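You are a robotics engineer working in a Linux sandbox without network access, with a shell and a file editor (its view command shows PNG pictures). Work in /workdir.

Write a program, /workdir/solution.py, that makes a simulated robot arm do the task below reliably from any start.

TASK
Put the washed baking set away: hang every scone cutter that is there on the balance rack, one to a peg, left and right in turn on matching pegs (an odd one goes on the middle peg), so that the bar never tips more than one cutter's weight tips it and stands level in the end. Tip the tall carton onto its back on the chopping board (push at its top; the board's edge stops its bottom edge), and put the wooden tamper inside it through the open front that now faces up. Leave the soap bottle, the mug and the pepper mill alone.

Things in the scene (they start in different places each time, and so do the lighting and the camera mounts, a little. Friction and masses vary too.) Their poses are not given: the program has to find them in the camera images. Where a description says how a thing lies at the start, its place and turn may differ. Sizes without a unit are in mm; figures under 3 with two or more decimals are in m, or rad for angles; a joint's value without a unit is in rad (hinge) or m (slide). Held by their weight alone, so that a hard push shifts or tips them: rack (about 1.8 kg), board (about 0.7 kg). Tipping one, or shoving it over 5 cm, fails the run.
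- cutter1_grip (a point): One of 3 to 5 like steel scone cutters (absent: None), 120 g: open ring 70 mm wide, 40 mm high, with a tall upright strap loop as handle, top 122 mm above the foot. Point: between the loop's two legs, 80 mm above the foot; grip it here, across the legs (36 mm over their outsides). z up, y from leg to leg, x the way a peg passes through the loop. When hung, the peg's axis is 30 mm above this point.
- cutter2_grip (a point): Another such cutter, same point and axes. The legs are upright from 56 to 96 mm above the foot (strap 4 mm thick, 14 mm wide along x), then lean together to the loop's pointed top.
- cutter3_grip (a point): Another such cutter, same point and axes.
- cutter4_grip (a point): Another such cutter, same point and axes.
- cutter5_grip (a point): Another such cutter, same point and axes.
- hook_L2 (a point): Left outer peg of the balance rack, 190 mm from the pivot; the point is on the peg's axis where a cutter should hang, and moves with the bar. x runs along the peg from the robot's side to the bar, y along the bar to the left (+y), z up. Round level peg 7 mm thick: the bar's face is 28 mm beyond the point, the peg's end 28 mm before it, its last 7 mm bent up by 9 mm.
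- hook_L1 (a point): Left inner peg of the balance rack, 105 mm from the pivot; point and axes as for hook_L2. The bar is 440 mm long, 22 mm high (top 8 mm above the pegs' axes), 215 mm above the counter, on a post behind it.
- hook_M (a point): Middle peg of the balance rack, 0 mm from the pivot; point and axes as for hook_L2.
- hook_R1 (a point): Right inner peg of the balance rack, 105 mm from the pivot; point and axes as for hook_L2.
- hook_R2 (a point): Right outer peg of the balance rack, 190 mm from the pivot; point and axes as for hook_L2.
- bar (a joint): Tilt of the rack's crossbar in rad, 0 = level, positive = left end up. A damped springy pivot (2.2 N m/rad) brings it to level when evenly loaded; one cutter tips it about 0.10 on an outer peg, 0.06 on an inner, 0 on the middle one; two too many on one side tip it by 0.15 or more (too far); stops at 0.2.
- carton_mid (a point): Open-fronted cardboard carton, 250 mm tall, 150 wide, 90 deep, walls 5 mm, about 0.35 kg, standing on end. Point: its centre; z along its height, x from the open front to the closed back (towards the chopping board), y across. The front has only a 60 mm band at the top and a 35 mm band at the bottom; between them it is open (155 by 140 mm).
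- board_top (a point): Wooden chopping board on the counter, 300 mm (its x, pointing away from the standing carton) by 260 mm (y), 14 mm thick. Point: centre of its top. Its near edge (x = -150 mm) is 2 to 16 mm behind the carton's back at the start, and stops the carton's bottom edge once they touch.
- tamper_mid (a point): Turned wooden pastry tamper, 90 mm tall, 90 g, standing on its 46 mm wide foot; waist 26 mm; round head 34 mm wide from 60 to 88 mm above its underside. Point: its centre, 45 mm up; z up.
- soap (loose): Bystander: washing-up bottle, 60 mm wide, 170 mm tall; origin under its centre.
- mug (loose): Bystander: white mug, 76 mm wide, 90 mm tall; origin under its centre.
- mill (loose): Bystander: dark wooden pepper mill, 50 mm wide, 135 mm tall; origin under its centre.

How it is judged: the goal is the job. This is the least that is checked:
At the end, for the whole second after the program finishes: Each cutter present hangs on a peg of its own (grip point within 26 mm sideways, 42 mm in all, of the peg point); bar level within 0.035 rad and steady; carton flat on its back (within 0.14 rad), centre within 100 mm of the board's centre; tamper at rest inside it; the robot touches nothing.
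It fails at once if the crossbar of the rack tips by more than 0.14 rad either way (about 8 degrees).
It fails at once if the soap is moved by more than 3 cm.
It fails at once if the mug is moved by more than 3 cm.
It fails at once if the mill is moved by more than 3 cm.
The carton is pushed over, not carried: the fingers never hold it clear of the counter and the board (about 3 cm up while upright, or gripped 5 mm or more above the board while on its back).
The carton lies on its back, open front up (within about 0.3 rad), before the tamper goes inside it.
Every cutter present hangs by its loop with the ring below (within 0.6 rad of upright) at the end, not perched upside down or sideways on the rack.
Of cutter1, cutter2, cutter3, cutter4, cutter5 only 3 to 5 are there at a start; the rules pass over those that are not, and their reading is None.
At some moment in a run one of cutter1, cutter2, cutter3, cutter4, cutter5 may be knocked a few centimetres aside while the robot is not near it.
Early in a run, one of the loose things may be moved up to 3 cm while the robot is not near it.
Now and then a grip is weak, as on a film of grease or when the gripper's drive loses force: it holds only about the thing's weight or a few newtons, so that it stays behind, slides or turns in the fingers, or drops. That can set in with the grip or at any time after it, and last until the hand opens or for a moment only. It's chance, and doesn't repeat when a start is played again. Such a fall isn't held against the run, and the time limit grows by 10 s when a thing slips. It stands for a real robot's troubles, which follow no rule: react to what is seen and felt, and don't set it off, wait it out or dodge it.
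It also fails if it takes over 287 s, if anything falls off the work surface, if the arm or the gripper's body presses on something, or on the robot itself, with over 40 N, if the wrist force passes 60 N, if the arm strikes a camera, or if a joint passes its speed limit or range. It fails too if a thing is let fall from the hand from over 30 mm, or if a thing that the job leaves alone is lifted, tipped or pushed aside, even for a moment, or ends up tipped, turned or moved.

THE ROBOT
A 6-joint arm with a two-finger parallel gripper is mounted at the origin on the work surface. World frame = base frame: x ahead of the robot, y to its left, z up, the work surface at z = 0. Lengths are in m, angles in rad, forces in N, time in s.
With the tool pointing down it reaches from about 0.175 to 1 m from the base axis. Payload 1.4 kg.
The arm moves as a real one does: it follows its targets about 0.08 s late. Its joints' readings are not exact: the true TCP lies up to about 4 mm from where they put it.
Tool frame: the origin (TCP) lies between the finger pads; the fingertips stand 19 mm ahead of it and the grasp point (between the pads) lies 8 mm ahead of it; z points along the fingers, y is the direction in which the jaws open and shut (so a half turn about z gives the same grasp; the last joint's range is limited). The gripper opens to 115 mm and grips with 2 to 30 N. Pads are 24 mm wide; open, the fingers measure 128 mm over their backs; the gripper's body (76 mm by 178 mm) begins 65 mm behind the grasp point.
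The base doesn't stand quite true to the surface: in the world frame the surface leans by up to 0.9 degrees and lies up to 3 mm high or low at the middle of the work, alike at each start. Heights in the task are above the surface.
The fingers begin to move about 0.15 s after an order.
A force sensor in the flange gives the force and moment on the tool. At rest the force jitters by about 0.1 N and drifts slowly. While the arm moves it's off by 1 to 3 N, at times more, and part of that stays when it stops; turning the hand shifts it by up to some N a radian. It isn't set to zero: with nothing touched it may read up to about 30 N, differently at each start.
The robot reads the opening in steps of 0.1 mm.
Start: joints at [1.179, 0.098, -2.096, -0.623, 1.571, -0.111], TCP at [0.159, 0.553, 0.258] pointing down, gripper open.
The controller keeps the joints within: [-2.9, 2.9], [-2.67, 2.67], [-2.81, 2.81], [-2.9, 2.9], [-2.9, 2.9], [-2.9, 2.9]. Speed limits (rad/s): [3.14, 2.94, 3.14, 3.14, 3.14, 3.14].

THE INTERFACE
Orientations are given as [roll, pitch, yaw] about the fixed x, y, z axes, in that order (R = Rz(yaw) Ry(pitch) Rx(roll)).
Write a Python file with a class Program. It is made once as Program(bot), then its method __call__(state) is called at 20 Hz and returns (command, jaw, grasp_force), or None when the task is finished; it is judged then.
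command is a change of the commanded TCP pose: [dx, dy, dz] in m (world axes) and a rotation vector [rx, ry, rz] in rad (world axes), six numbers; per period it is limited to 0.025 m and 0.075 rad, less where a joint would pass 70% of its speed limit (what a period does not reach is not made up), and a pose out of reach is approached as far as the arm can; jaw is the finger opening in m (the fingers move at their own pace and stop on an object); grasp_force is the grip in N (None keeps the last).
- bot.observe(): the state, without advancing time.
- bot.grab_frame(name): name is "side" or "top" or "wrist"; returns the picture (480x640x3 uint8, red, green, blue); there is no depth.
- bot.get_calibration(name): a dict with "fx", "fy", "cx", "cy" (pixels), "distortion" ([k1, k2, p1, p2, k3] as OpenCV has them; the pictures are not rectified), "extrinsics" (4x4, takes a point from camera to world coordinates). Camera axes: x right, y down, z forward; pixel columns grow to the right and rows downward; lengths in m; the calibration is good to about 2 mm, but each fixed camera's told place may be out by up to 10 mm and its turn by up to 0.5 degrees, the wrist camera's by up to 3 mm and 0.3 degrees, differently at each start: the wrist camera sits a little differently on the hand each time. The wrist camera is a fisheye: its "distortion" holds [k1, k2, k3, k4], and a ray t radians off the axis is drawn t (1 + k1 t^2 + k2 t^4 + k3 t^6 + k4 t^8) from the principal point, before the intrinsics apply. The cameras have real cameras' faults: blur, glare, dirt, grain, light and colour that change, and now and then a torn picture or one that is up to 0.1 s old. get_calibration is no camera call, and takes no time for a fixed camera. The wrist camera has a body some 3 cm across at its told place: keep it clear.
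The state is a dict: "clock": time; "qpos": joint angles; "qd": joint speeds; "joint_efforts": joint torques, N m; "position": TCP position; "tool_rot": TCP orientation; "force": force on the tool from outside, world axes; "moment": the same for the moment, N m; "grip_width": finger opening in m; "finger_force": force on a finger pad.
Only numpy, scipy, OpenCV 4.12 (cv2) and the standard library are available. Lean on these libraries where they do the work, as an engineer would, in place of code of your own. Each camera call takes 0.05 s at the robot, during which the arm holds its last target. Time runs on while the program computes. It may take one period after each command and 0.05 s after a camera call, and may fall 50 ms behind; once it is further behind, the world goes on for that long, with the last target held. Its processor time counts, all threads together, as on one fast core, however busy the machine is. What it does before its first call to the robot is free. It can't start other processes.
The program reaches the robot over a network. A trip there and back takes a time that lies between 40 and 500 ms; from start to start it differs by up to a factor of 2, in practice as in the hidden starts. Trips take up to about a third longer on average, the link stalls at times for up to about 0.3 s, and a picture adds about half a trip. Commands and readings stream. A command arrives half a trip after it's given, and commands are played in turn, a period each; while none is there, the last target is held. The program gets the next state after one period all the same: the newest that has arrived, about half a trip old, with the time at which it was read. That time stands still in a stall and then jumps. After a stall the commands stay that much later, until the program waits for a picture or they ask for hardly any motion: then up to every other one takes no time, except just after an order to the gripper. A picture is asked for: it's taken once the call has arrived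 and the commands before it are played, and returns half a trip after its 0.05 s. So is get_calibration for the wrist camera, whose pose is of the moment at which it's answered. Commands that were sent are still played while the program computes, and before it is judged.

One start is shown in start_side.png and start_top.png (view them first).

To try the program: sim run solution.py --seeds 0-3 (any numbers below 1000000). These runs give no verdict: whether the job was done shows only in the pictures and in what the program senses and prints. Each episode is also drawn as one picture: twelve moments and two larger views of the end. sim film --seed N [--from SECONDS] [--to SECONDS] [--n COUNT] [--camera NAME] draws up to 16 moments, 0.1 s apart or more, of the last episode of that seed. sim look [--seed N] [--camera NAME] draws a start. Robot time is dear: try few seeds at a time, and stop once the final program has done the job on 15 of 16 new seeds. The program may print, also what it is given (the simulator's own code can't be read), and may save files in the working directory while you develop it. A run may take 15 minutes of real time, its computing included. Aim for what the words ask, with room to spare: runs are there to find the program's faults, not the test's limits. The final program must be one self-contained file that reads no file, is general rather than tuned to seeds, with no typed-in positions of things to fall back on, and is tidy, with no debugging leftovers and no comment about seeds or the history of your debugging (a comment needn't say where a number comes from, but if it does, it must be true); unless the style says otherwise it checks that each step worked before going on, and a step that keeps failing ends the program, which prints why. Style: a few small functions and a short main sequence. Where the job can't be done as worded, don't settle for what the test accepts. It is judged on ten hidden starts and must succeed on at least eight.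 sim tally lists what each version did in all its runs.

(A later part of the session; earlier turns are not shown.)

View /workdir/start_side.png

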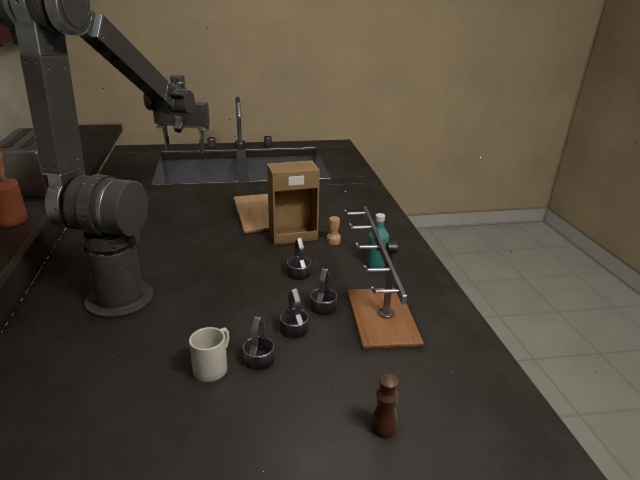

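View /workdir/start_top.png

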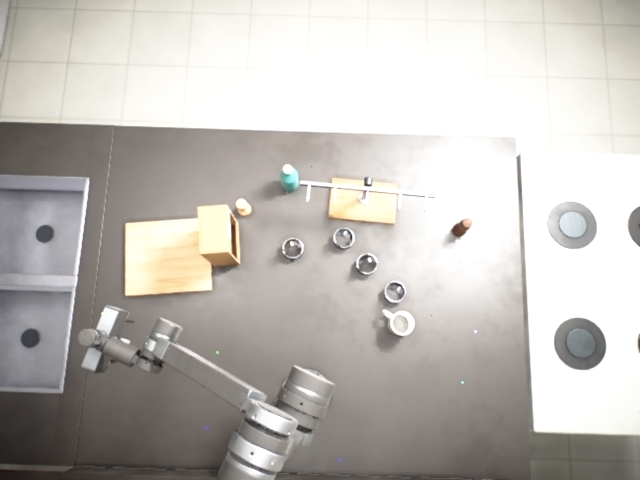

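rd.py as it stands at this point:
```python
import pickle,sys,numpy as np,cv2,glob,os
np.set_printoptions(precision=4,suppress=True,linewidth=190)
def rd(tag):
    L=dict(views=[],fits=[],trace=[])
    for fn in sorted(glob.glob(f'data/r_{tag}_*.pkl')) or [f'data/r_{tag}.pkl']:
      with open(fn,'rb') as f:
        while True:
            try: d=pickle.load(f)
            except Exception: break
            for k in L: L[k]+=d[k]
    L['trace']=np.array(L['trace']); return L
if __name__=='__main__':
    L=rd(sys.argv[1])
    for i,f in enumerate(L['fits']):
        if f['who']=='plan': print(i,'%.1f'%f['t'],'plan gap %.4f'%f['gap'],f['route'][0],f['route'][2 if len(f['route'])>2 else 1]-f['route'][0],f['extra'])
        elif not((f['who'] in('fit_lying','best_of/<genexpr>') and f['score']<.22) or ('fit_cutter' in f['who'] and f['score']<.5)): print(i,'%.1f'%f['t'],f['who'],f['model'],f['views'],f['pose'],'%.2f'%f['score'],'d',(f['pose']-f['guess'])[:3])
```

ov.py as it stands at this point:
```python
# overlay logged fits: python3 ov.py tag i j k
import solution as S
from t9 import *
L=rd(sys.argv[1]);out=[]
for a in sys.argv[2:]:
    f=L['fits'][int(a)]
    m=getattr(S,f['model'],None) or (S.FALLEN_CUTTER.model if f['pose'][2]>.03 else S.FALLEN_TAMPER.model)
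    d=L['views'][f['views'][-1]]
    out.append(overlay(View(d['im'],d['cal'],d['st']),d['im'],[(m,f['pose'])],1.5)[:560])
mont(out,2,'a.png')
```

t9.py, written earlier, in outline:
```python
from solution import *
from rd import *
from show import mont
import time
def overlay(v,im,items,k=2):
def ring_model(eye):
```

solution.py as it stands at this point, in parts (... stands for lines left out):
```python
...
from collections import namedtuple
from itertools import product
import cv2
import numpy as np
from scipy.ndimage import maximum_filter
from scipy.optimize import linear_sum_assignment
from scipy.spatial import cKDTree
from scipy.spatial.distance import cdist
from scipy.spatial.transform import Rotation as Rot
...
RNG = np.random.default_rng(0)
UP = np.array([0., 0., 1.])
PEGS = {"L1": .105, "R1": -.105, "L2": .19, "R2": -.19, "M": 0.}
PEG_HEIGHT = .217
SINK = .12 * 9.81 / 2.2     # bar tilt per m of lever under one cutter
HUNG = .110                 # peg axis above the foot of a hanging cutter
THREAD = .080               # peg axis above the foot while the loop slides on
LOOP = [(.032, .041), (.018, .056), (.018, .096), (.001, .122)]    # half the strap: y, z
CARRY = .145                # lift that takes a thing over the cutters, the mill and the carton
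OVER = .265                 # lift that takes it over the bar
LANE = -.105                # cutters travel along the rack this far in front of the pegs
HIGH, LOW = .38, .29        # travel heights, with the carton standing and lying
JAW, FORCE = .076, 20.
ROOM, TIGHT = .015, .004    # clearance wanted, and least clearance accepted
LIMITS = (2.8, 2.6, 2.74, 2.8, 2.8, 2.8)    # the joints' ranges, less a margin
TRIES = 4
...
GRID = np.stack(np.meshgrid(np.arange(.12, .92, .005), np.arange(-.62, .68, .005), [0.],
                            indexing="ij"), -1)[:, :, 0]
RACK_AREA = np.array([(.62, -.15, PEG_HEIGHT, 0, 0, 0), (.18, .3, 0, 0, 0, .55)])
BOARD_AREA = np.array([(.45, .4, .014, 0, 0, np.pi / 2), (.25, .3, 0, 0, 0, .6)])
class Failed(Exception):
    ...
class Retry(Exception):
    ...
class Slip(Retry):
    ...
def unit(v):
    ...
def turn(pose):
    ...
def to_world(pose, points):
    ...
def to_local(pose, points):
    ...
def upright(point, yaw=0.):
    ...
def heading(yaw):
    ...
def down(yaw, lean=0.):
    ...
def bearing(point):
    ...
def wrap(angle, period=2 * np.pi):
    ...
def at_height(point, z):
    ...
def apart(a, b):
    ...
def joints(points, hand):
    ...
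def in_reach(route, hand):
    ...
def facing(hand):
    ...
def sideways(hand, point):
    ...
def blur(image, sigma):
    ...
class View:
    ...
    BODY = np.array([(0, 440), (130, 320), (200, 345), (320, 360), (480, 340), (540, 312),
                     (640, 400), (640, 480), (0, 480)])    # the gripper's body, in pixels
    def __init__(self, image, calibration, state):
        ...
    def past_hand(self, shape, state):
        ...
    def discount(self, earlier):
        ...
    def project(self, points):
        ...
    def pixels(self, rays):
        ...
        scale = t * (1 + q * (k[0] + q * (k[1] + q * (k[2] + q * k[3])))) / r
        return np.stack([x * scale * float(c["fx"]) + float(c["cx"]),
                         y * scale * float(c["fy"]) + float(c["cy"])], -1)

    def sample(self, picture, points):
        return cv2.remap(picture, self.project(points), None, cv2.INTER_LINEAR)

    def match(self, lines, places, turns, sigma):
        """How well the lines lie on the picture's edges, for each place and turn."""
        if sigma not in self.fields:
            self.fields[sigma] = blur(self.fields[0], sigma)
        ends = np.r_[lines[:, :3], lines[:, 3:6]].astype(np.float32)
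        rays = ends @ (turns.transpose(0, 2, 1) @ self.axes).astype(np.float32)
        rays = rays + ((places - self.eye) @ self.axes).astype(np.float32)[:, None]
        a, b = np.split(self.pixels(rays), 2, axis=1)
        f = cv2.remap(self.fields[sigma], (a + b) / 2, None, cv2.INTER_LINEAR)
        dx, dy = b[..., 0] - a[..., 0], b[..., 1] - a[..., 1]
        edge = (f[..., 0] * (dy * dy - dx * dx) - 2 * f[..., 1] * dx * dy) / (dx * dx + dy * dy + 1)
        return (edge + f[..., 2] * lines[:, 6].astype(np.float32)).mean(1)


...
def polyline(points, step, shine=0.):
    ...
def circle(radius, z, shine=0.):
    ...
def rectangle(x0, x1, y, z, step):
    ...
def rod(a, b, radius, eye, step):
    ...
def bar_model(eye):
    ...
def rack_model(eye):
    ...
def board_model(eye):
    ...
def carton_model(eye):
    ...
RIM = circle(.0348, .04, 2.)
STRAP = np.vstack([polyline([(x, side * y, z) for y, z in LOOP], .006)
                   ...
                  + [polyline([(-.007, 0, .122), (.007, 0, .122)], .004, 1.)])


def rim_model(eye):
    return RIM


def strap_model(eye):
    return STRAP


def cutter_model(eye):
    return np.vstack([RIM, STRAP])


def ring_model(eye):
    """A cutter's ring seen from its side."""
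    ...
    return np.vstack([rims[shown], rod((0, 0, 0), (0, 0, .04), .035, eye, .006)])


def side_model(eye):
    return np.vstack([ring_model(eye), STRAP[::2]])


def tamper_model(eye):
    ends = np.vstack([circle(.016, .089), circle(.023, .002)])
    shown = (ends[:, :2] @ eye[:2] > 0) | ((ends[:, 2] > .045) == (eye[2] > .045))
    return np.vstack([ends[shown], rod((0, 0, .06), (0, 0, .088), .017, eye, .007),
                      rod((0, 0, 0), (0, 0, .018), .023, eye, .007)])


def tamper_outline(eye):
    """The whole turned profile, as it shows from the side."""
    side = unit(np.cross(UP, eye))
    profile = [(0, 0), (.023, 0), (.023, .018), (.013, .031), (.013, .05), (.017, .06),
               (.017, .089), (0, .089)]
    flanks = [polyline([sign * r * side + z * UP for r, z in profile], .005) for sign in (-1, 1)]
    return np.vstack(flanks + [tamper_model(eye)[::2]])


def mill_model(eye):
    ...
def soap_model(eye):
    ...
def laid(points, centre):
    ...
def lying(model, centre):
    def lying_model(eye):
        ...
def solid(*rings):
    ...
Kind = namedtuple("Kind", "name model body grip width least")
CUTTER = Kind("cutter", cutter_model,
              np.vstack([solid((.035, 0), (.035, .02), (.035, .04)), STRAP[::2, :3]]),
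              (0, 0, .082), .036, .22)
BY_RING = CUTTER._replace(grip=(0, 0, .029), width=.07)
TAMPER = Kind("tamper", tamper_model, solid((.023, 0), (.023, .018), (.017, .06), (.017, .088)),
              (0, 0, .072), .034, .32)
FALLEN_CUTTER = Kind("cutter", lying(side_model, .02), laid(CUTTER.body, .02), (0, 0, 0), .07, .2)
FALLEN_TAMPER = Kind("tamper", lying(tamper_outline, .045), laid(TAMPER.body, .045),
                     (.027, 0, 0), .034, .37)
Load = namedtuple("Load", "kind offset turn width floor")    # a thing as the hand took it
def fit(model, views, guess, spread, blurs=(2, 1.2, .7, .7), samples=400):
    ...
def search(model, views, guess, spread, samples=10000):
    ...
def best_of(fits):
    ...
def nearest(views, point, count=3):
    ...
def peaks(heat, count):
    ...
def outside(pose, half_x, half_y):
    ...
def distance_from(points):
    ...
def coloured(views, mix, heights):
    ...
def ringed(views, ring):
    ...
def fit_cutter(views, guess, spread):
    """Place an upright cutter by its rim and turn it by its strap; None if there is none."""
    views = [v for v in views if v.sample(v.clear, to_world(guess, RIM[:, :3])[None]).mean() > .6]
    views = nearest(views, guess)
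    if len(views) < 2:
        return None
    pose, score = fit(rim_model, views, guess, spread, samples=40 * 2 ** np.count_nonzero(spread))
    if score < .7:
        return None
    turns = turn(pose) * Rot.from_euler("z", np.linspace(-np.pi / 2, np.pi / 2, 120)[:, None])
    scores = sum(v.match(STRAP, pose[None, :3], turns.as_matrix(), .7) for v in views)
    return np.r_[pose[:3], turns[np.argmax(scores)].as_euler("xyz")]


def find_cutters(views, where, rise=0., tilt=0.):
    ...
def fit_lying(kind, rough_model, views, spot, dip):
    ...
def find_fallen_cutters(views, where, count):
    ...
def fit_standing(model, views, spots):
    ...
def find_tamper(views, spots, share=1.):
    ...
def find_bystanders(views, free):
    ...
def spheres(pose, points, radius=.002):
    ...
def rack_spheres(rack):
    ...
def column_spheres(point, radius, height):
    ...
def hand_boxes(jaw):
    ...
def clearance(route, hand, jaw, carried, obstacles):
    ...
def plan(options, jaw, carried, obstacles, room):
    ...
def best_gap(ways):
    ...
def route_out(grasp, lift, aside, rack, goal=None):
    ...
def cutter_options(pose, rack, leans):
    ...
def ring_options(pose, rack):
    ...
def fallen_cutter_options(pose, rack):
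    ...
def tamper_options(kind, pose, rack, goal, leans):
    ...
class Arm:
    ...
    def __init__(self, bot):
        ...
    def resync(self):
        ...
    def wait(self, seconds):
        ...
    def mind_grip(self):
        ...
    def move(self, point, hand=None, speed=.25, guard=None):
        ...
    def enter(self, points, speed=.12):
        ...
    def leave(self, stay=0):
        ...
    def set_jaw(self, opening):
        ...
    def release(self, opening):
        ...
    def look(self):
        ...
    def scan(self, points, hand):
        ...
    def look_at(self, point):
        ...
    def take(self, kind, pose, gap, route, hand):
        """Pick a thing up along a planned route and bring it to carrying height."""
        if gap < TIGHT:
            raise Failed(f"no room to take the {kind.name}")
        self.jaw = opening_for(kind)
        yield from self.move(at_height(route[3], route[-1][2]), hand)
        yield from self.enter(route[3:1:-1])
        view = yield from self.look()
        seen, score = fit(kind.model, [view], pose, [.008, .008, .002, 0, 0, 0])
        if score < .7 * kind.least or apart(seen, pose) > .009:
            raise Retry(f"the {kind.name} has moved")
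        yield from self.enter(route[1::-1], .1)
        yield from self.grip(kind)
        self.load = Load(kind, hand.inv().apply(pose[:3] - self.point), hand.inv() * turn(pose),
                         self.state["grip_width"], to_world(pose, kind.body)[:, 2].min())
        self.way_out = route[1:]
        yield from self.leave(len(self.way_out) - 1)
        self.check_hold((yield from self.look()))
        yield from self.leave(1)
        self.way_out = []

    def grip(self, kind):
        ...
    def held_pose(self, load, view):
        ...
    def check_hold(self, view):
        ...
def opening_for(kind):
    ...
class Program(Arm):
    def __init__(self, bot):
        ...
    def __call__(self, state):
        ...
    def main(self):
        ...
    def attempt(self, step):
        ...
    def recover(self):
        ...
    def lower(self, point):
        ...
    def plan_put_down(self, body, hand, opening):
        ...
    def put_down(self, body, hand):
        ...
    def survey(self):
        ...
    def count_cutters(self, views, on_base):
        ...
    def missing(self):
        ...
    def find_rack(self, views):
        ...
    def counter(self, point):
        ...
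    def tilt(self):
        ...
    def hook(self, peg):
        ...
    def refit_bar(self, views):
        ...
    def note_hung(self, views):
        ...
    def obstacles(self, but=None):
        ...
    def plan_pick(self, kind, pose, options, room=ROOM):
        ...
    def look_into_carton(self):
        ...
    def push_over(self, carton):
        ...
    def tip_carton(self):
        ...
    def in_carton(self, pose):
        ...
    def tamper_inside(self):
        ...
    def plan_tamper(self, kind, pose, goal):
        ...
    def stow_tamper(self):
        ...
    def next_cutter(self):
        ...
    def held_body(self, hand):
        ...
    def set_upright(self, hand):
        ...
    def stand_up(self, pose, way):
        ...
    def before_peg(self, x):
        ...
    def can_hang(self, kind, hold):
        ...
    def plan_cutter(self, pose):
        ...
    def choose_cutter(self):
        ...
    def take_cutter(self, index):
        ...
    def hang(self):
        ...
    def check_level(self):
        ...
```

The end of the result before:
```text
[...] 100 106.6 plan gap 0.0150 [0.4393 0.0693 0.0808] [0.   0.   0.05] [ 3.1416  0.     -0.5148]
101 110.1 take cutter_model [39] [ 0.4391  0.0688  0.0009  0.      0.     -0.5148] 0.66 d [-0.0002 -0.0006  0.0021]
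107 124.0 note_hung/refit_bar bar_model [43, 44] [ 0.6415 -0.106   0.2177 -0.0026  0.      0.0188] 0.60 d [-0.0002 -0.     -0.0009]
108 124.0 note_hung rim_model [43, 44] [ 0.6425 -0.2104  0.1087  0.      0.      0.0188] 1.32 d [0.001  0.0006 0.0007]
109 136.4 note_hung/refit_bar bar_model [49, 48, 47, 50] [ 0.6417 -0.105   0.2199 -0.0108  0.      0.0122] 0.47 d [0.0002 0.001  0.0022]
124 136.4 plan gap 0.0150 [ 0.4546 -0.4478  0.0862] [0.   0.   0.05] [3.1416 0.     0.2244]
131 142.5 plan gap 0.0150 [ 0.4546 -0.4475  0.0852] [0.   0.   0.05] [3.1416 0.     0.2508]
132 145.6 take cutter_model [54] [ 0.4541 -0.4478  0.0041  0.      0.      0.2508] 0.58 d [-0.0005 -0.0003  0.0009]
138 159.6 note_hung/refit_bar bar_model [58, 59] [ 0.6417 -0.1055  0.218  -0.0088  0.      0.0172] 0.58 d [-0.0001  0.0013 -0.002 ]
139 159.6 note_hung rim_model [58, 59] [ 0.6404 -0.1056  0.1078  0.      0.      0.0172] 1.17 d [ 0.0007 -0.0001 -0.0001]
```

```bash
cd /workdir && cat > toptail.py <<'E'
_P2 = Program
class Program(_P2):
    first = True
    def stow_tamper(s):
        yield from s.survey()
    def hang(s):
        if s.first:
            s.first = False
            yield from s.move(s.before_peg(-.17), down(s.rack[5] + 1.0, -.0))
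            yield from s.move(s.point - .05 * UP, down(s.rack[5] + 1.0, .9))
            s.jaw = .05
            yield from s.wait(1); s.jaw = 0
            raise Slip('forced')
        yield from super().hang()
        if not s.fallen: raise Failed('test over')
E
cat solution.py devtail.py toptail.py > drop.py; sim run drop.py --seeds 3;  python3 rd.py 14870184 | grep -E "plan|take|note_hung|set_upright|lying" | head -50
```

```text
seed 3: ran (180.06 s, 14.28 s of it while the program computed)
  peaks (forces smoothed over 0.04 s; joint_speed as a share of its limit): {'wrist_N': 2.66, 'joint_speed': 0.5}
  printed:
    tag 14870184
    next_cutter, 48 s: forced
    next_cutter, 72 s: the cutter has moved
    next_cutter, 117 s: the cutter has moved
    Stopped: test over
seed 3 drawn, picture: /workdir/pics/film_38_3.png
1 run
9 30.9 note_hung/refit_bar bar_model [7, 8, 9, 6] [ 0.6428 -0.1047  0.218  -0.0139  0.      0.0125] 0.55 d [-0.      0.0004 -0.0001]
24 30.9 plan gap 0.0150 [ 0.502  -0.2457  0.0841] [0.   0.   0.05] [3.1416 0.     0.6996]
32 36.5 plan gap 0.0150 [ 0.5024 -0.2459  0.0846] [0.   0.   0.05] [3.1416 0.     0.726 ]
33 40.3 take cutter_model [14] [ 0.5014 -0.2467  0.0027  0.      0.      0.726 ] 0.55 d [-0.001  -0.0007  0.    ]
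36 62.8 note_hung/refit_bar bar_model [20, 19, 18, 21] [ 0.6425 -0.1053  0.2187 -0.0107  0.      0.0121] 0.54 d [-0.0003 -0.0006  0.0006]
37 62.8 note_hung rim_model [20, 21] [ 0.6467 -0.0121  0.1027  0.      0.      0.0121] 0.27 d [ 0.0075 -0.0118 -0.0049]
61 62.8 fit_lying lying_model [20, 19, 21] [ 0.5714 -0.0563  0.0387  0.      0.0229 -1.771 ] 0.27 d [ 0.0064  0.0087 -0.0013]
62 62.8 fit_lying lying_model [20, 19, 21] [ 0.5706 -0.0559  0.0359 -1.0304 -0.0043 -1.7657] 0.39 d [-0.0008  0.0004 -0.0027]
63 62.8 fit_lying lying_model [20, 19, 21] [ 0.572  -0.057   0.0346  0.      0.0005 -1.7431] 0.28 d [ 0.007   0.008  -0.0054]
64 62.8 fit_lying lying_model [20, 19, 21] [ 0.5704 -0.0561  0.0351 -1.2641  0.0113 -1.7818] 0.41 d [-0.0016  0.0009  0.0004]
71 62.8 fit_lying lying_model [20, 19, 21] [ 0.5721 -0.0572  0.0349  0.      0.0484  1.3693] 0.29 d [ 0.0071  0.0078 -0.0051]
77 62.8 fit_lying lying_model [20, 19, 18] [ 0.6379 -0.1417  0.0432  0.      0.1754 -3.0932] 0.24 d [ 0.0079 -0.0267  0.0032]
141 62.8 fit_lying lying_model [21, 22, 20] [ 0.5148  0.2004  0.0271  0.     -0.0429 -3.2439] 0.23 d [-0.0402  0.0154 -0.0129]
145 62.8 fit_lying lying_model [21, 22, 20] [ 0.5167  0.2016  0.0336  0.      0.0581 -0.0735] 0.23 d [-0.0383  0.0166 -0.0064]
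147 62.8 fit_lying lying_model [21, 22, 20] [ 0.5564  0.2128  0.0364  0.     -0.0606 -0.126 ] 0.24 d [ 0.0014  0.0278 -0.0036]
149 62.8 fit_lying lying_model [21, 22, 20] [ 0.5556  0.207   0.0305  0.     -0.0257 -0.0531] 0.23 d [ 0.0006  0.022  -0.0095]
219 62.8 plan gap 0.0150 [ 0.5704 -0.0561  0.0351] [-0.08  -0.001  0.02 ] [ 2.783  -0.5698  1.5593]
220 72.0 take lying_model [23] [ 0.5702 -0.0607  0.0368 -1.2641  0.0113 -1.7818] 0.12 d [-0.0002 -0.0046  0.0017]
221 87.5 note_hung/refit_bar bar_model [28, 27, 26, 29] [ 0.6422 -0.1055  0.2189 -0.0056  0.      0.0158] 0.55 d [-0.0003 -0.0002  0.0002]
222 87.5 note_hung rim_model [28, 29] [ 0.6468 -0.0121  0.1017  0.      0.      0.0158] 0.27 d [ 0.0082 -0.0115 -0.0066]
248 87.5 fit_lying lying_model [28, 27, 29] [ 0.5747 -0.0508  0.0361  0.     -0.0002 -1.5178] 0.31 d [-0.0003  0.0042 -0.0039]
249 87.5 fit_lying lying_model [28, 27, 29] [ 0.5745 -0.0514  0.0359 -0.5056 -0.0119 -1.5716] 0.37 d [-0.0002 -0.0006 -0.0002]
251 87.5 fit_lying lying_model [28, 27, 29] [ 0.5752 -0.0468  0.0393 -0.3029  0.1524 -1.4926] 0.26 d [-0.0002 -0.0033  0.0047]
256 87.5 fit_lying lying_model [28, 27, 29] [ 0.5768 -0.0516  0.034   0.     -0.0121  1.55  ] 0.30 d [ 0.0018  0.0034 -0.006 ]
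257 87.5 fit_lying lying_model [28, 27, 29] [ 0.5741 -0.0509  0.0355 -0.2542 -0.0141  1.5901] 0.23 d [-0.0027  0.0008  0.0015]
260 87.5 fit_lying lying_model [28, 27, 26] [ 0.6379 -0.1355  0.0386  0.      0.1977 -3.111 ] 0.25 d [ 0.0079 -0.0205 -0.0014]
262 87.5 fit_lying lying_model [28, 27, 26] [ 0.6399 -0.1303  0.0305  0.      0.1796 -3.1167] 0.24 d [ 0.0099 -0.0153 -0.0095]
308 87.5 fit_lying lying_model [29, 30, 28] [ 0.5151  0.2126  0.0303  0.      0.017  -3.2436] 0.22 d [-0.0399  0.0276 -0.0097]
314 87.5 fit_lying lying_model [29, 30, 28] [ 0.5173  0.1968  0.0376  0.      0.0392 -0.0838] 0.23 d [-0.0377  0.0118 -0.0024]
318 87.5 fit_lying lying_model [29, 30, 28] [ 0.5578  0.2204  0.0381  0.     -0.0222 -0.0987] 0.23 d [ 0.0028  0.0354 -0.0019]
404 87.5 plan gap 0.0150 [ 0.5745 -0.0514  0.0359] [0.   0.   0.05] [2.8416 0.     1.57  ]
405 96.2 take lying_model [31] [ 0.5732 -0.0539  0.0377 -0.5056 -0.0119 -1.5716] 0.46 d [-0.0013 -0.0025  0.0018]
406 98.9 check_hold/held_pose lying_model [32] [ 0.5754 -0.0543  0.0839 -0.5056 -0.0119 -1.5716] 0.21 d [ 0.0009 -0.0029 -0.002 ]
407 98.9 check_hold/held_pose lying_model [32] [ 0.5755 -0.0542  0.0839 -0.5056 -0.0105 -1.5716] 0.21 d [ 0.001  -0.0028  0.013 ]
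408 100.5 plan gap 0.0150 [ 0.465  -0.095   0.0422] [0.0713 0.043  0.2478] [ 2.8416 -0.      1.4741]
409 100.5 plan gap 0.0150 [ 0.465  -0.095   0.0422] [0.0713 0.043  0.2478] [ 2.8416 -0.      1.4741]
412 111.2 fit_lying lying_model [34, 33] [ 0.4826 -0.0943  0.0486  0.      0.0758 -1.6529] 0.24 d [0.0176 0.0007 0.0064]
413 111.2 fit_lying lying_model [34, 33] [ 0.4791 -0.094   0.0483 -1.5534  0.0786 -1.6846] 0.39 d [-0.0035  0.0003 -0.0004]
414 111.2 fit_lying lying_model [34, 33] [ 0.4794 -0.0931  0.0385  0.      0.1246 -1.6695] 0.24 d [ 0.0144  0.0019 -0.0037]
415 111.2 fit_lying lying_model [34, 33] [ 0.478  -0.094   0.0414 -1.7524  0.083  -1.6893] 0.41 d [-0.0014 -0.0009  0.0029]
422 111.2 fit_lying lying_model [34, 33] [ 0.4805 -0.0963  0.0408  0.      0.0154  1.4596] 0.27 d [ 0.0155 -0.0013 -0.0014]
426 111.2 plan gap 0.0150 [ 0.478  -0.094   0.0414] [0.   0.   0.05] [ 3.1416  0.6    -1.6893]
427 116.6 take lying_model [35] [ 0.4808 -0.1031  0.0422 -1.7524  0.083  -1.6893] 0.45 d [ 0.0028 -0.0092  0.0008]
428 131.8 note_hung/refit_bar bar_model [40, 39, 38, 41] [ 0.6424 -0.1054  0.2186 -0.0066  0.      0.0161] 0.54 d [ 0.0002  0.0001 -0.0003]
429 131.8 note_hung rim_model [40, 41] [ 0.6334 -0.0124  0.1123  0.      0.      0.0161] 0.23 d [-0.0053 -0.0119  0.0044]
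465 131.8 fit_lying lying_model [40, 39, 38] [ 0.6381 -0.1132  0.0351  0.      0.213   3.1575] 0.23 d [ 0.0081  0.0018 -0.0049]
469 131.8 fit_lying lying_model [39, 40, 41] [ 0.4806 -0.0926  0.0352  0.      0.1236 -1.7124] 0.24 d [-0.0044 -0.0076 -0.0048]
470 131.8 fit_lying lying_model [39, 40, 41] [ 0.4814 -0.0959  0.0367  1.2539  0.0156 -1.6939] 0.37 d [ 0.0007 -0.0034  0.0015]
471 131.8 fit_lying lying_model [39, 40, 41] [ 0.4804 -0.0935  0.0379  0.      0.105  -1.6715] 0.27 d [-0.0046 -0.0085 -0.0021]
472 131.8 fit_lying lying_model [39, 40, 41] [ 0.4797 -0.0957  0.0357  1.1055  0.0523 -1.6896] 0.36 d [-0.0007 -0.0022 -0.0022]
```

```bash
cd /workdir && python3 ov.py 14870184 64 220 405 415 427 470; python3 rd.py 14870184 | grep -E "plan|take|note_hung|set_upright|held" | tail -22
```

View /workdir/a.png

```text
408 100.5 plan gap 0.0150 [ 0.465  -0.095   0.0422] [0.0713 0.043  0.2478] [ 2.8416 -0.      1.4741]
409 100.5 plan gap 0.0150 [ 0.465  -0.095   0.0422] [0.0713 0.043  0.2478] [ 2.8416 -0.      1.4741]
426 111.2 plan gap 0.0150 [ 0.478  -0.094   0.0414] [0.   0.   0.05] [ 3.1416  0.6    -1.6893]
427 116.6 take lying_model [35] [ 0.4808 -0.1031  0.0422 -1.7524  0.083  -1.6893] 0.45 d [ 0.0028 -0.0092  0.0008]
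428 131.8 note_hung/refit_bar bar_model [40, 39, 38, 41] [ 0.6424 -0.1054  0.2186 -0.0066  0.      0.0161] 0.54 d [ 0.0002  0.0001 -0.0003]
429 131.8 note_hung rim_model [40, 41] [ 0.6334 -0.0124  0.1123  0.      0.      0.0161] 0.23 d [-0.0053 -0.0119  0.0044]
611 131.8 plan gap 0.0150 [ 0.4814 -0.0959  0.0367] [0.   0.   0.05] [ 3.1416  0.6    -1.6939]
612 140.5 take lying_model [43] [ 0.4816 -0.0997  0.0388  1.2539  0.0156 -1.6939] 0.44 d [ 0.0002 -0.0038  0.0021]
613 143.2 check_hold/held_pose lying_model [44] [ 0.481  -0.1017  0.0875  1.2539  0.0156 -1.6939] 0.25 d [-0.0004 -0.0058  0.0008]
614 143.2 check_hold/held_pose lying_model [44] [ 0.4812 -0.1019  0.0875  1.2539 -0.0013 -1.6939] 0.26 d [-0.0002 -0.006   0.0158]
615 144.2 plan gap 0.0150 [ 0.465 -0.1    0.033] [0.0164 0.0041 0.257 ] [ 3.1416 -0.8    -1.7675]
616 144.2 plan gap 0.0150 [ 0.465 -0.1    0.033] [0.0164 0.0041 0.257 ] [ 3.1416 -0.8    -1.7675]
617 156.9 set_upright/fit_cutter rim_model [46, 45] [ 0.4651 -0.1005  0.0008  0.      0.      0.    ] 1.78 d [ 0.0001 -0.0005 -0.0002]
618 156.9 plan gap 0.0150 [ 0.4651 -0.1005  0.0828] [0.   0.   0.05] [ 3.1416  0.     -1.3332]
625 159.3 plan gap 0.0150 [ 0.4649 -0.1007  0.0838] [0.   0.   0.05] [ 3.1416  0.     -1.3332]
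626 164.0 take cutter_model [49] [ 0.4657 -0.1007  0.0024  0.      0.     -1.3332] 0.66 d [0.0008 0.     0.0007]
627 167.0 check_hold/held_pose cutter_model [50] [ 0.4653 -0.1005  0.0511  0.      0.     -1.3332] 0.46 d [ 0.0004  0.0002 -0.0006]
628 167.0 check_hold/held_pose cutter_model [50] [ 0.4652 -0.1009  0.0501  0.     -0.0109 -1.3332] 0.47 d [ 0.0003 -0.0001  0.0134]
630 171.7 check_hold/held_pose cutter_model [52] [ 0.5634 -0.0003  0.1464  0.      0.      0.0161] 0.43 d [-0.0003  0.0013 -0.0002]
631 171.7 check_hold/held_pose cutter_model [52] [ 0.565  -0.0008  0.1452  0.     -0.0267  0.0161] 0.46 d [0.0012 0.0009 0.0136]
632 178.7 note_hung/refit_bar bar_model [53, 54] [ 0.6421 -0.1051  0.2181 -0.0641  0.      0.0152] 0.64 d [-0.0006 -0.0001 -0.0012]
633 178.7 note_hung rim_model [53, 54] [ 0.6397 -0.001   0.1023  0.      0.      0.0152] 1.29 d [ 0.0012 -0.0006  0.0009]
```

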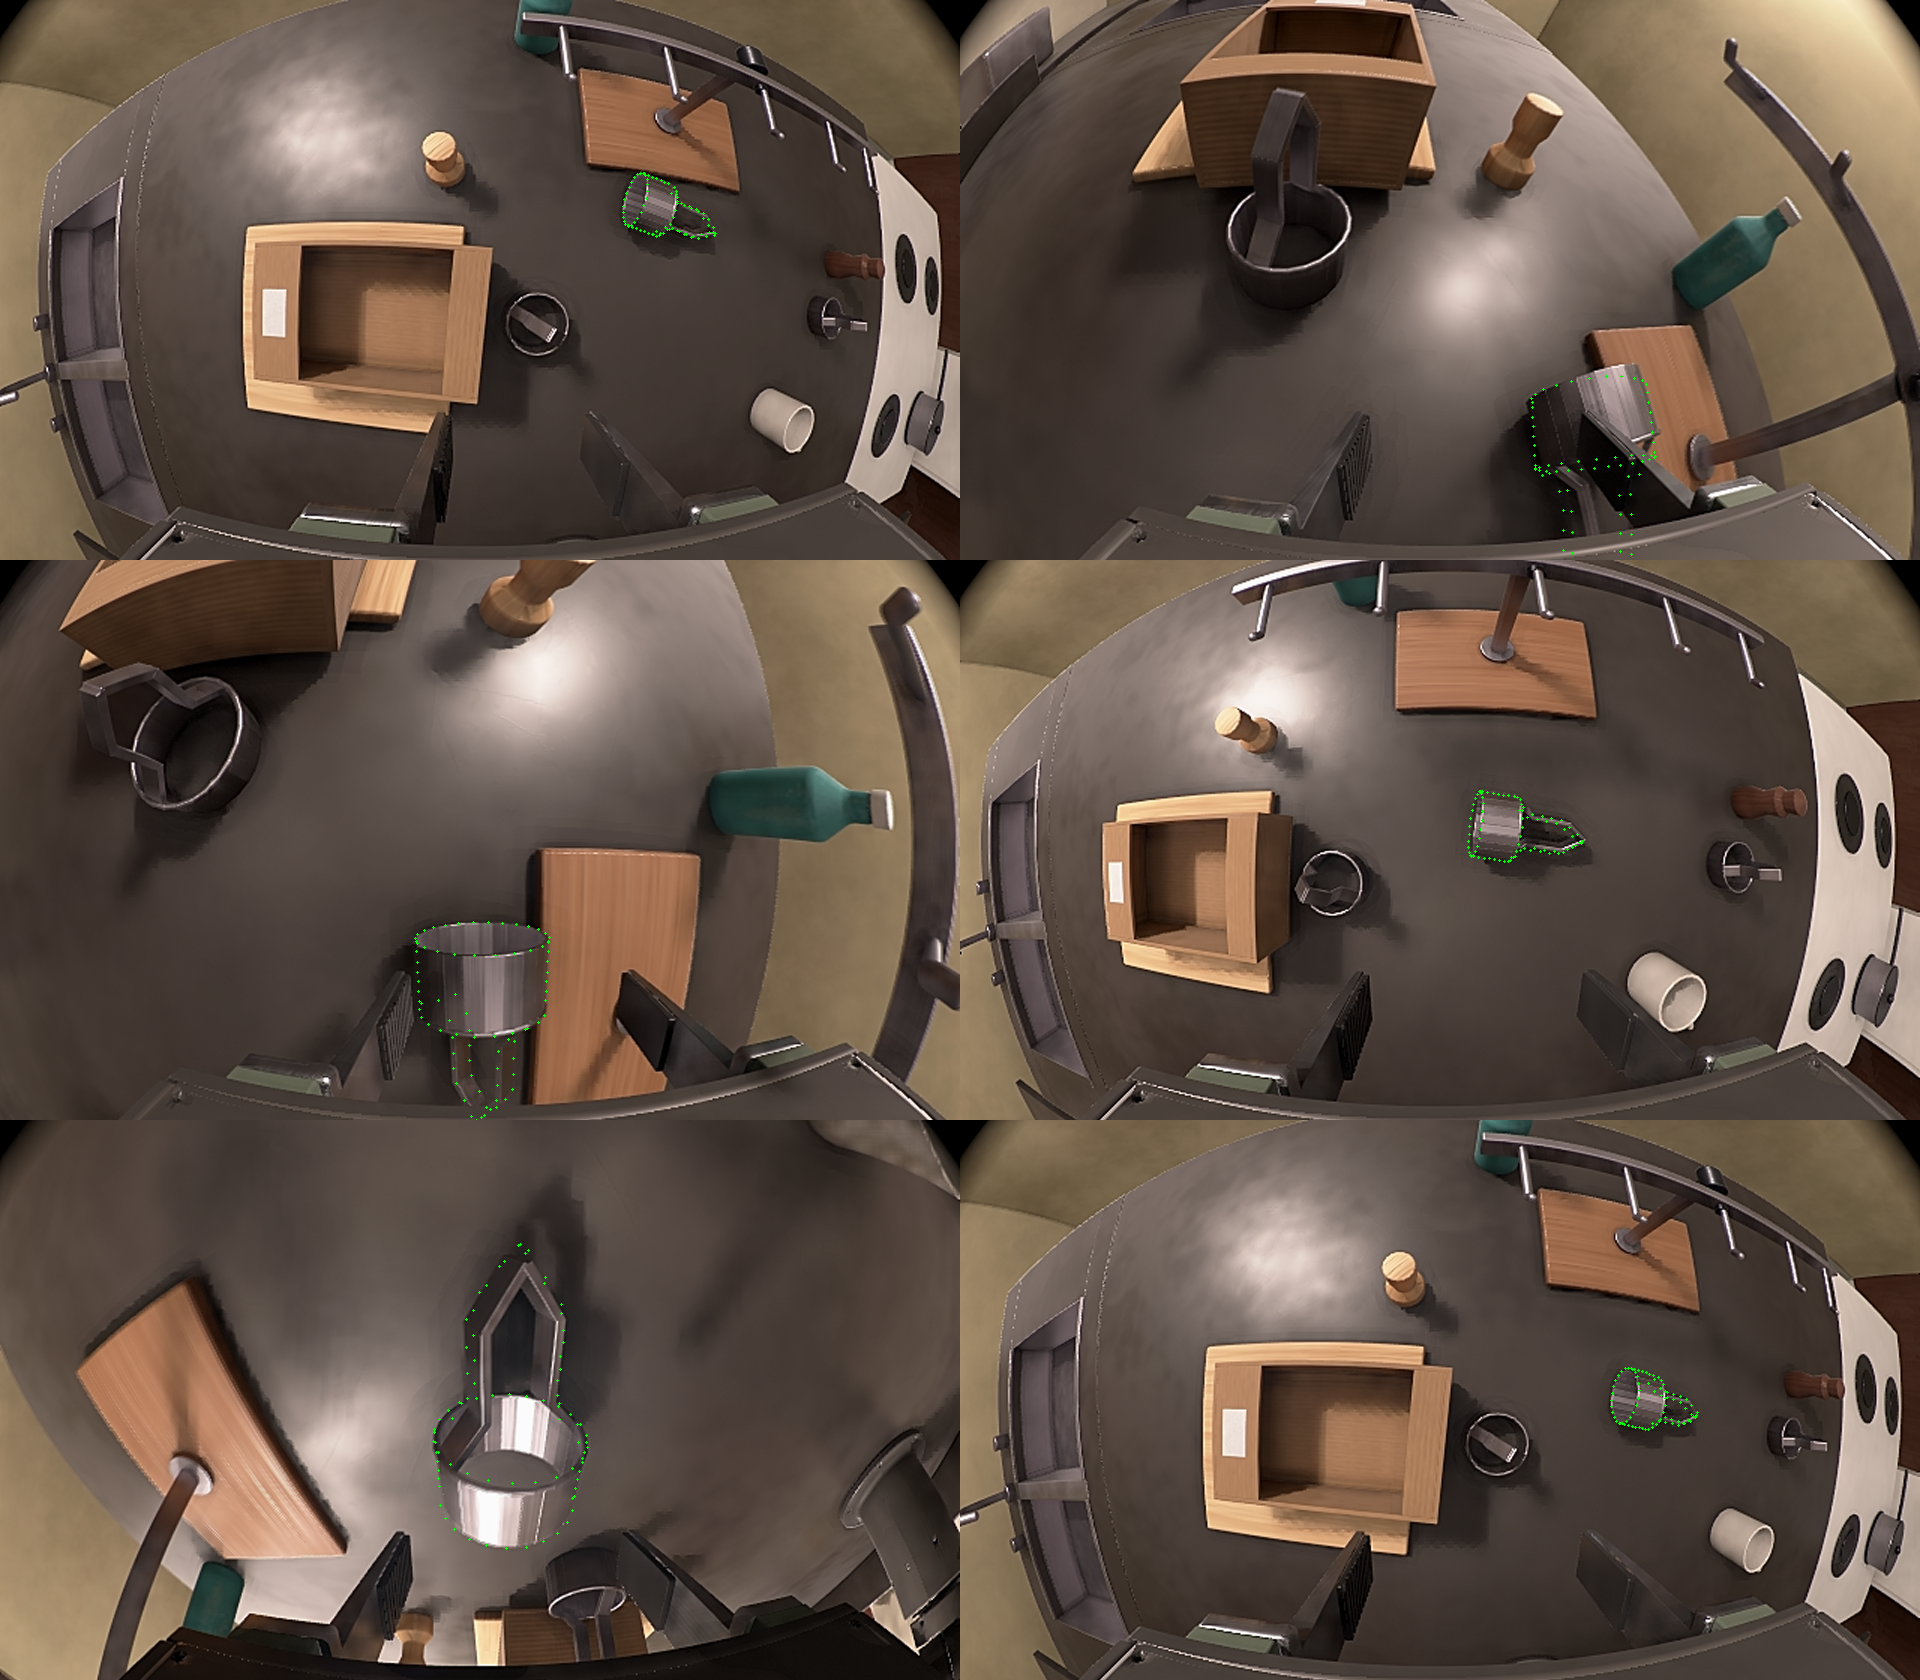

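```bash
cd /workdir && python3 - <<'E'
s=open('solution.py').read()
def rep(a,b):
    global s
    assert s.count(a)==1,(s.count(a),a)
    s=s.replace(a,b)
rep('''[view], pose, [.008, .008, .002, 0, 0, 0])
        if score < .7 * kind.least or apart(seen, pose) > .009:''','''[view], pose, [.012, .012, .002, 0, 0, 0])
        if score < .7 * kind.least * view.shows(pose, kind.body) or apart(seen, pose) > .012:''')
rep('''    def match(self, lines''','''    def shows(self, pose, points):
        """The share of a thing's points that the gripper does not hide."""
        return self.sample(self.clear, to_world(pose, points)[None]).mean()

    def match(self, lines''')
rep('''    views = [v for v in views if v.sample(v.clear, to_world(guess, RIM[:, :3])[None]).mean() > .6]
    views = nearest(views, guess)
''','''    views = nearest([v for v in views if v.shows(guess, RIM[:, :3]) > .6], guess)
''')
open('solution.py','w').write(s)
E
cat > t25.py <<'E'
from t9 import *
import solution as S
for tag in [14290035,15340258,16270126,15290396,15570015,15490018,12500324,14540173,14870184,12800264,14070112]:
    L=rd(tag);o=[]
    for f in L['fits']:
        if f['who']!='take': continue
        k={'cutter_model':CUTTER,'tamper_model':TAMPER}.get(f['model']) or (FALLEN_CUTTER if f['guess'][2]>.03 else FALLEN_TAMPER)
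        d=L['views'][f['views'][0]];v=View(d['im'],d['cal'],d['st'])
        p,s=fit(k.model,[v],f['guess'],[.012,.012,.002,0,0,0]);o.append('%.1f/%.0f'%(s/(.7*k.least*v.shows(f['guess'],k.body)),1000*apart(p,f['guess'])))
    print(tag,*o)
E
python3 t25.py; sed -n 1,50p solution.py
```

```text
14290035 3.4/1 4.3/1 4.6/1 4.7/2 3.9/1 3.4/1 4.2/1
15340258 2.5/3 3.5/0 3.6/1 3.3/1 2.9/1
16270126 3.6/3 5.0/3 5.0/2 4.4/2 3.8/1 4.0/2
15290396 2.9/5 4.4/0 5.5/1 4.2/1 4.8/1 4.1/0
15570015 3.4/2 5.3/2 5.5/1 3.8/0 3.7/1
15490018 3.4/2 3.5/2 3.1/1 4.3/2 3.5/1 3.8/1 3.8/1 3.9/1
12500324 2.8/3 4.7/2 3.5/1 3.7/1
14540173 2.8/3 5.0/3 5.0/2 4.4/2 4.6/1
14870184 3.6/1 1.7/5 3.7/3 3.2/10 3.1/4 4.3/1
12800264 3.3/3 2.3/3
14070112 3.4/2
"""Put the baking set away: tip the carton, put the tamper in it, hang the cutters.

Things are found by fitting line models of them to wrist-camera pictures taken from
several places. A pose is [x, y, z, roll, pitch, yaw]; lengths are in m, angles in rad.
"""
from collections import namedtuple
from itertools import product

import cv2
import numpy as np
from scipy.ndimage import maximum_filter
from scipy.optimize import linear_sum_assignment
from scipy.spatial import cKDTree
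from scipy.spatial.distance import cdist
from scipy.spatial.transform import Rotation as Rot

cv2.setNumThreads(1)
RNG = np.random.default_rng(0)
UP = np.array([0., 0., 1.])

PEGS = {"L1": .105, "R1": -.105, "L2": .19, "R2": -.19, "M": 0.}
PEG_HEIGHT = .217
SINK = .12 * 9.81 / 2.2     # bar tilt per m of lever under one cutter
HUNG = .110                 # peg axis above the foot of a hanging cutter
THREAD = .080               # peg axis above the foot while the loop slides on
LOOP = [(.032, .041), (.018, .056), (.018, .096), (.001, .122)]    # half the strap: y, z
CARRY = .145                # lift that takes a thing over the cutters, the mill and the carton
OVER = .265                 # lift that takes it over the bar
LANE = -.105                # cutters travel along the rack this far in front of the pegs
HIGH, LOW = .38, .29        # travel heights, with the carton standing and lying
JAW, FORCE = .076, 20.
ROOM, TIGHT = .015, .004    # clearance wanted, and least clearance accepted
LIMITS = (2.8, 2.6, 2.74, 2.8, 2.8, 2.8)    # the joints' ranges, less a margin
TRIES = 4

# Where to search: the counter as a grid, and the middle and half range of two poses.
GRID = np.stack(np.meshgrid(np.arange(.12, .92, .005), np.arange(-.62, .68, .005), [0.],
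                            indexing="ij"), -1)[:, :, 0]
RACK_AREA = np.array([(.62, -.15, PEG_HEIGHT, 0, 0, 0), (.18, .3, 0, 0, 0, .55)])
BOARD_AREA = np.array([(.45, .4, .014, 0, 0, np.pi / 2), (.25, .3, 0, 0, 0, .6)])


class Failed(Exception):
    """The job cannot go on."""


class Retry(Exception):
    """A step went wrong and can be tried again."""
```

```bash
cd /workdir && python3 - <<'E'
import re
s=open('solution.py').read()
for n in set(re.findall(r'def (\w+)',s)+re.findall(r'^([A-Z_]+) =',s,re.M)+re.findall(r'import (\w+)$',s,re.M)):
    if len(re.findall(r'\b'+n+r'\b',s))<2: print('unused',n)
s=s.replace('''def strap_model(eye):
    return STRAP


''','')
s=s.replace('''HIGH, LOW = .38, .29        # travel heights, with the carton standing and lying
JAW, FORCE = .076, 20.
''','''HIGH, LOW = .38, .29        # travel heights, with the carton standing and lying
JAW, FORCE = .076, 20.      # usual opening, and grip in N
''')
open('solution.py','w').write(s)
E
grep -n strap_model solution.py; time sim run solution.py --seeds 100-103
```

```text
unused __call__
unused strap_model
seed 100: ran (152.98 s, 5.97 s of it while the program computed)
  peaks (forces smoothed over 0.04 s; joint_speed as a share of its limit): {'wrist_N': 2.32, 'joint_speed': 0.39}
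  printed:
    Done: carton tipped, tamper inside, cutters on L1 R1 L2 R2
seed 101: ran (170.85 s, 6.06 s of it while the program computed)
  peaks (forces smoothed over 0.04 s; joint_speed as a share of its limit): {'wrist_N': 2.49, 'joint_speed': 0.39}
  printed:
    Done: carton tipped, tamper inside, cutters on L1 R1 L2 R2 M
seed 102: ran (158.81 s, 6.42 s of it while the program computed)
  peaks (forces smoothed over 0.04 s; joint_speed as a share of its limit): {'wrist_N': 2.5, 'joint_speed': 0.41}
  printed:
    weak grip on the cutter: 3.4 N
    Done: carton tipped, tamper inside, cutters on L1 R1 L2 R2
seed 103: ran (131.72 s, 5.6 s of it while the program computed)
  peaks (forces smoothed over 0.04 s; joint_speed as a share of its limit): {'wrist_N': 2.62, 'joint_speed': 0.38}
  printed:
    Done: carton tipped, tamper inside, cutters on L1 R1 M
seed 100 drawn, picture: /workdir/pics/film_42_100.png
seed 101 drawn, picture: /workdir/pics/film_42_101.png
seed 102 drawn, picture: /workdir/pics/film_42_102.png
seed 103 drawn, picture: /workdir/pics/film_42_103.png
4 run

real	2m41.865s
user	0m0.025s
sys	0m0.008s
```

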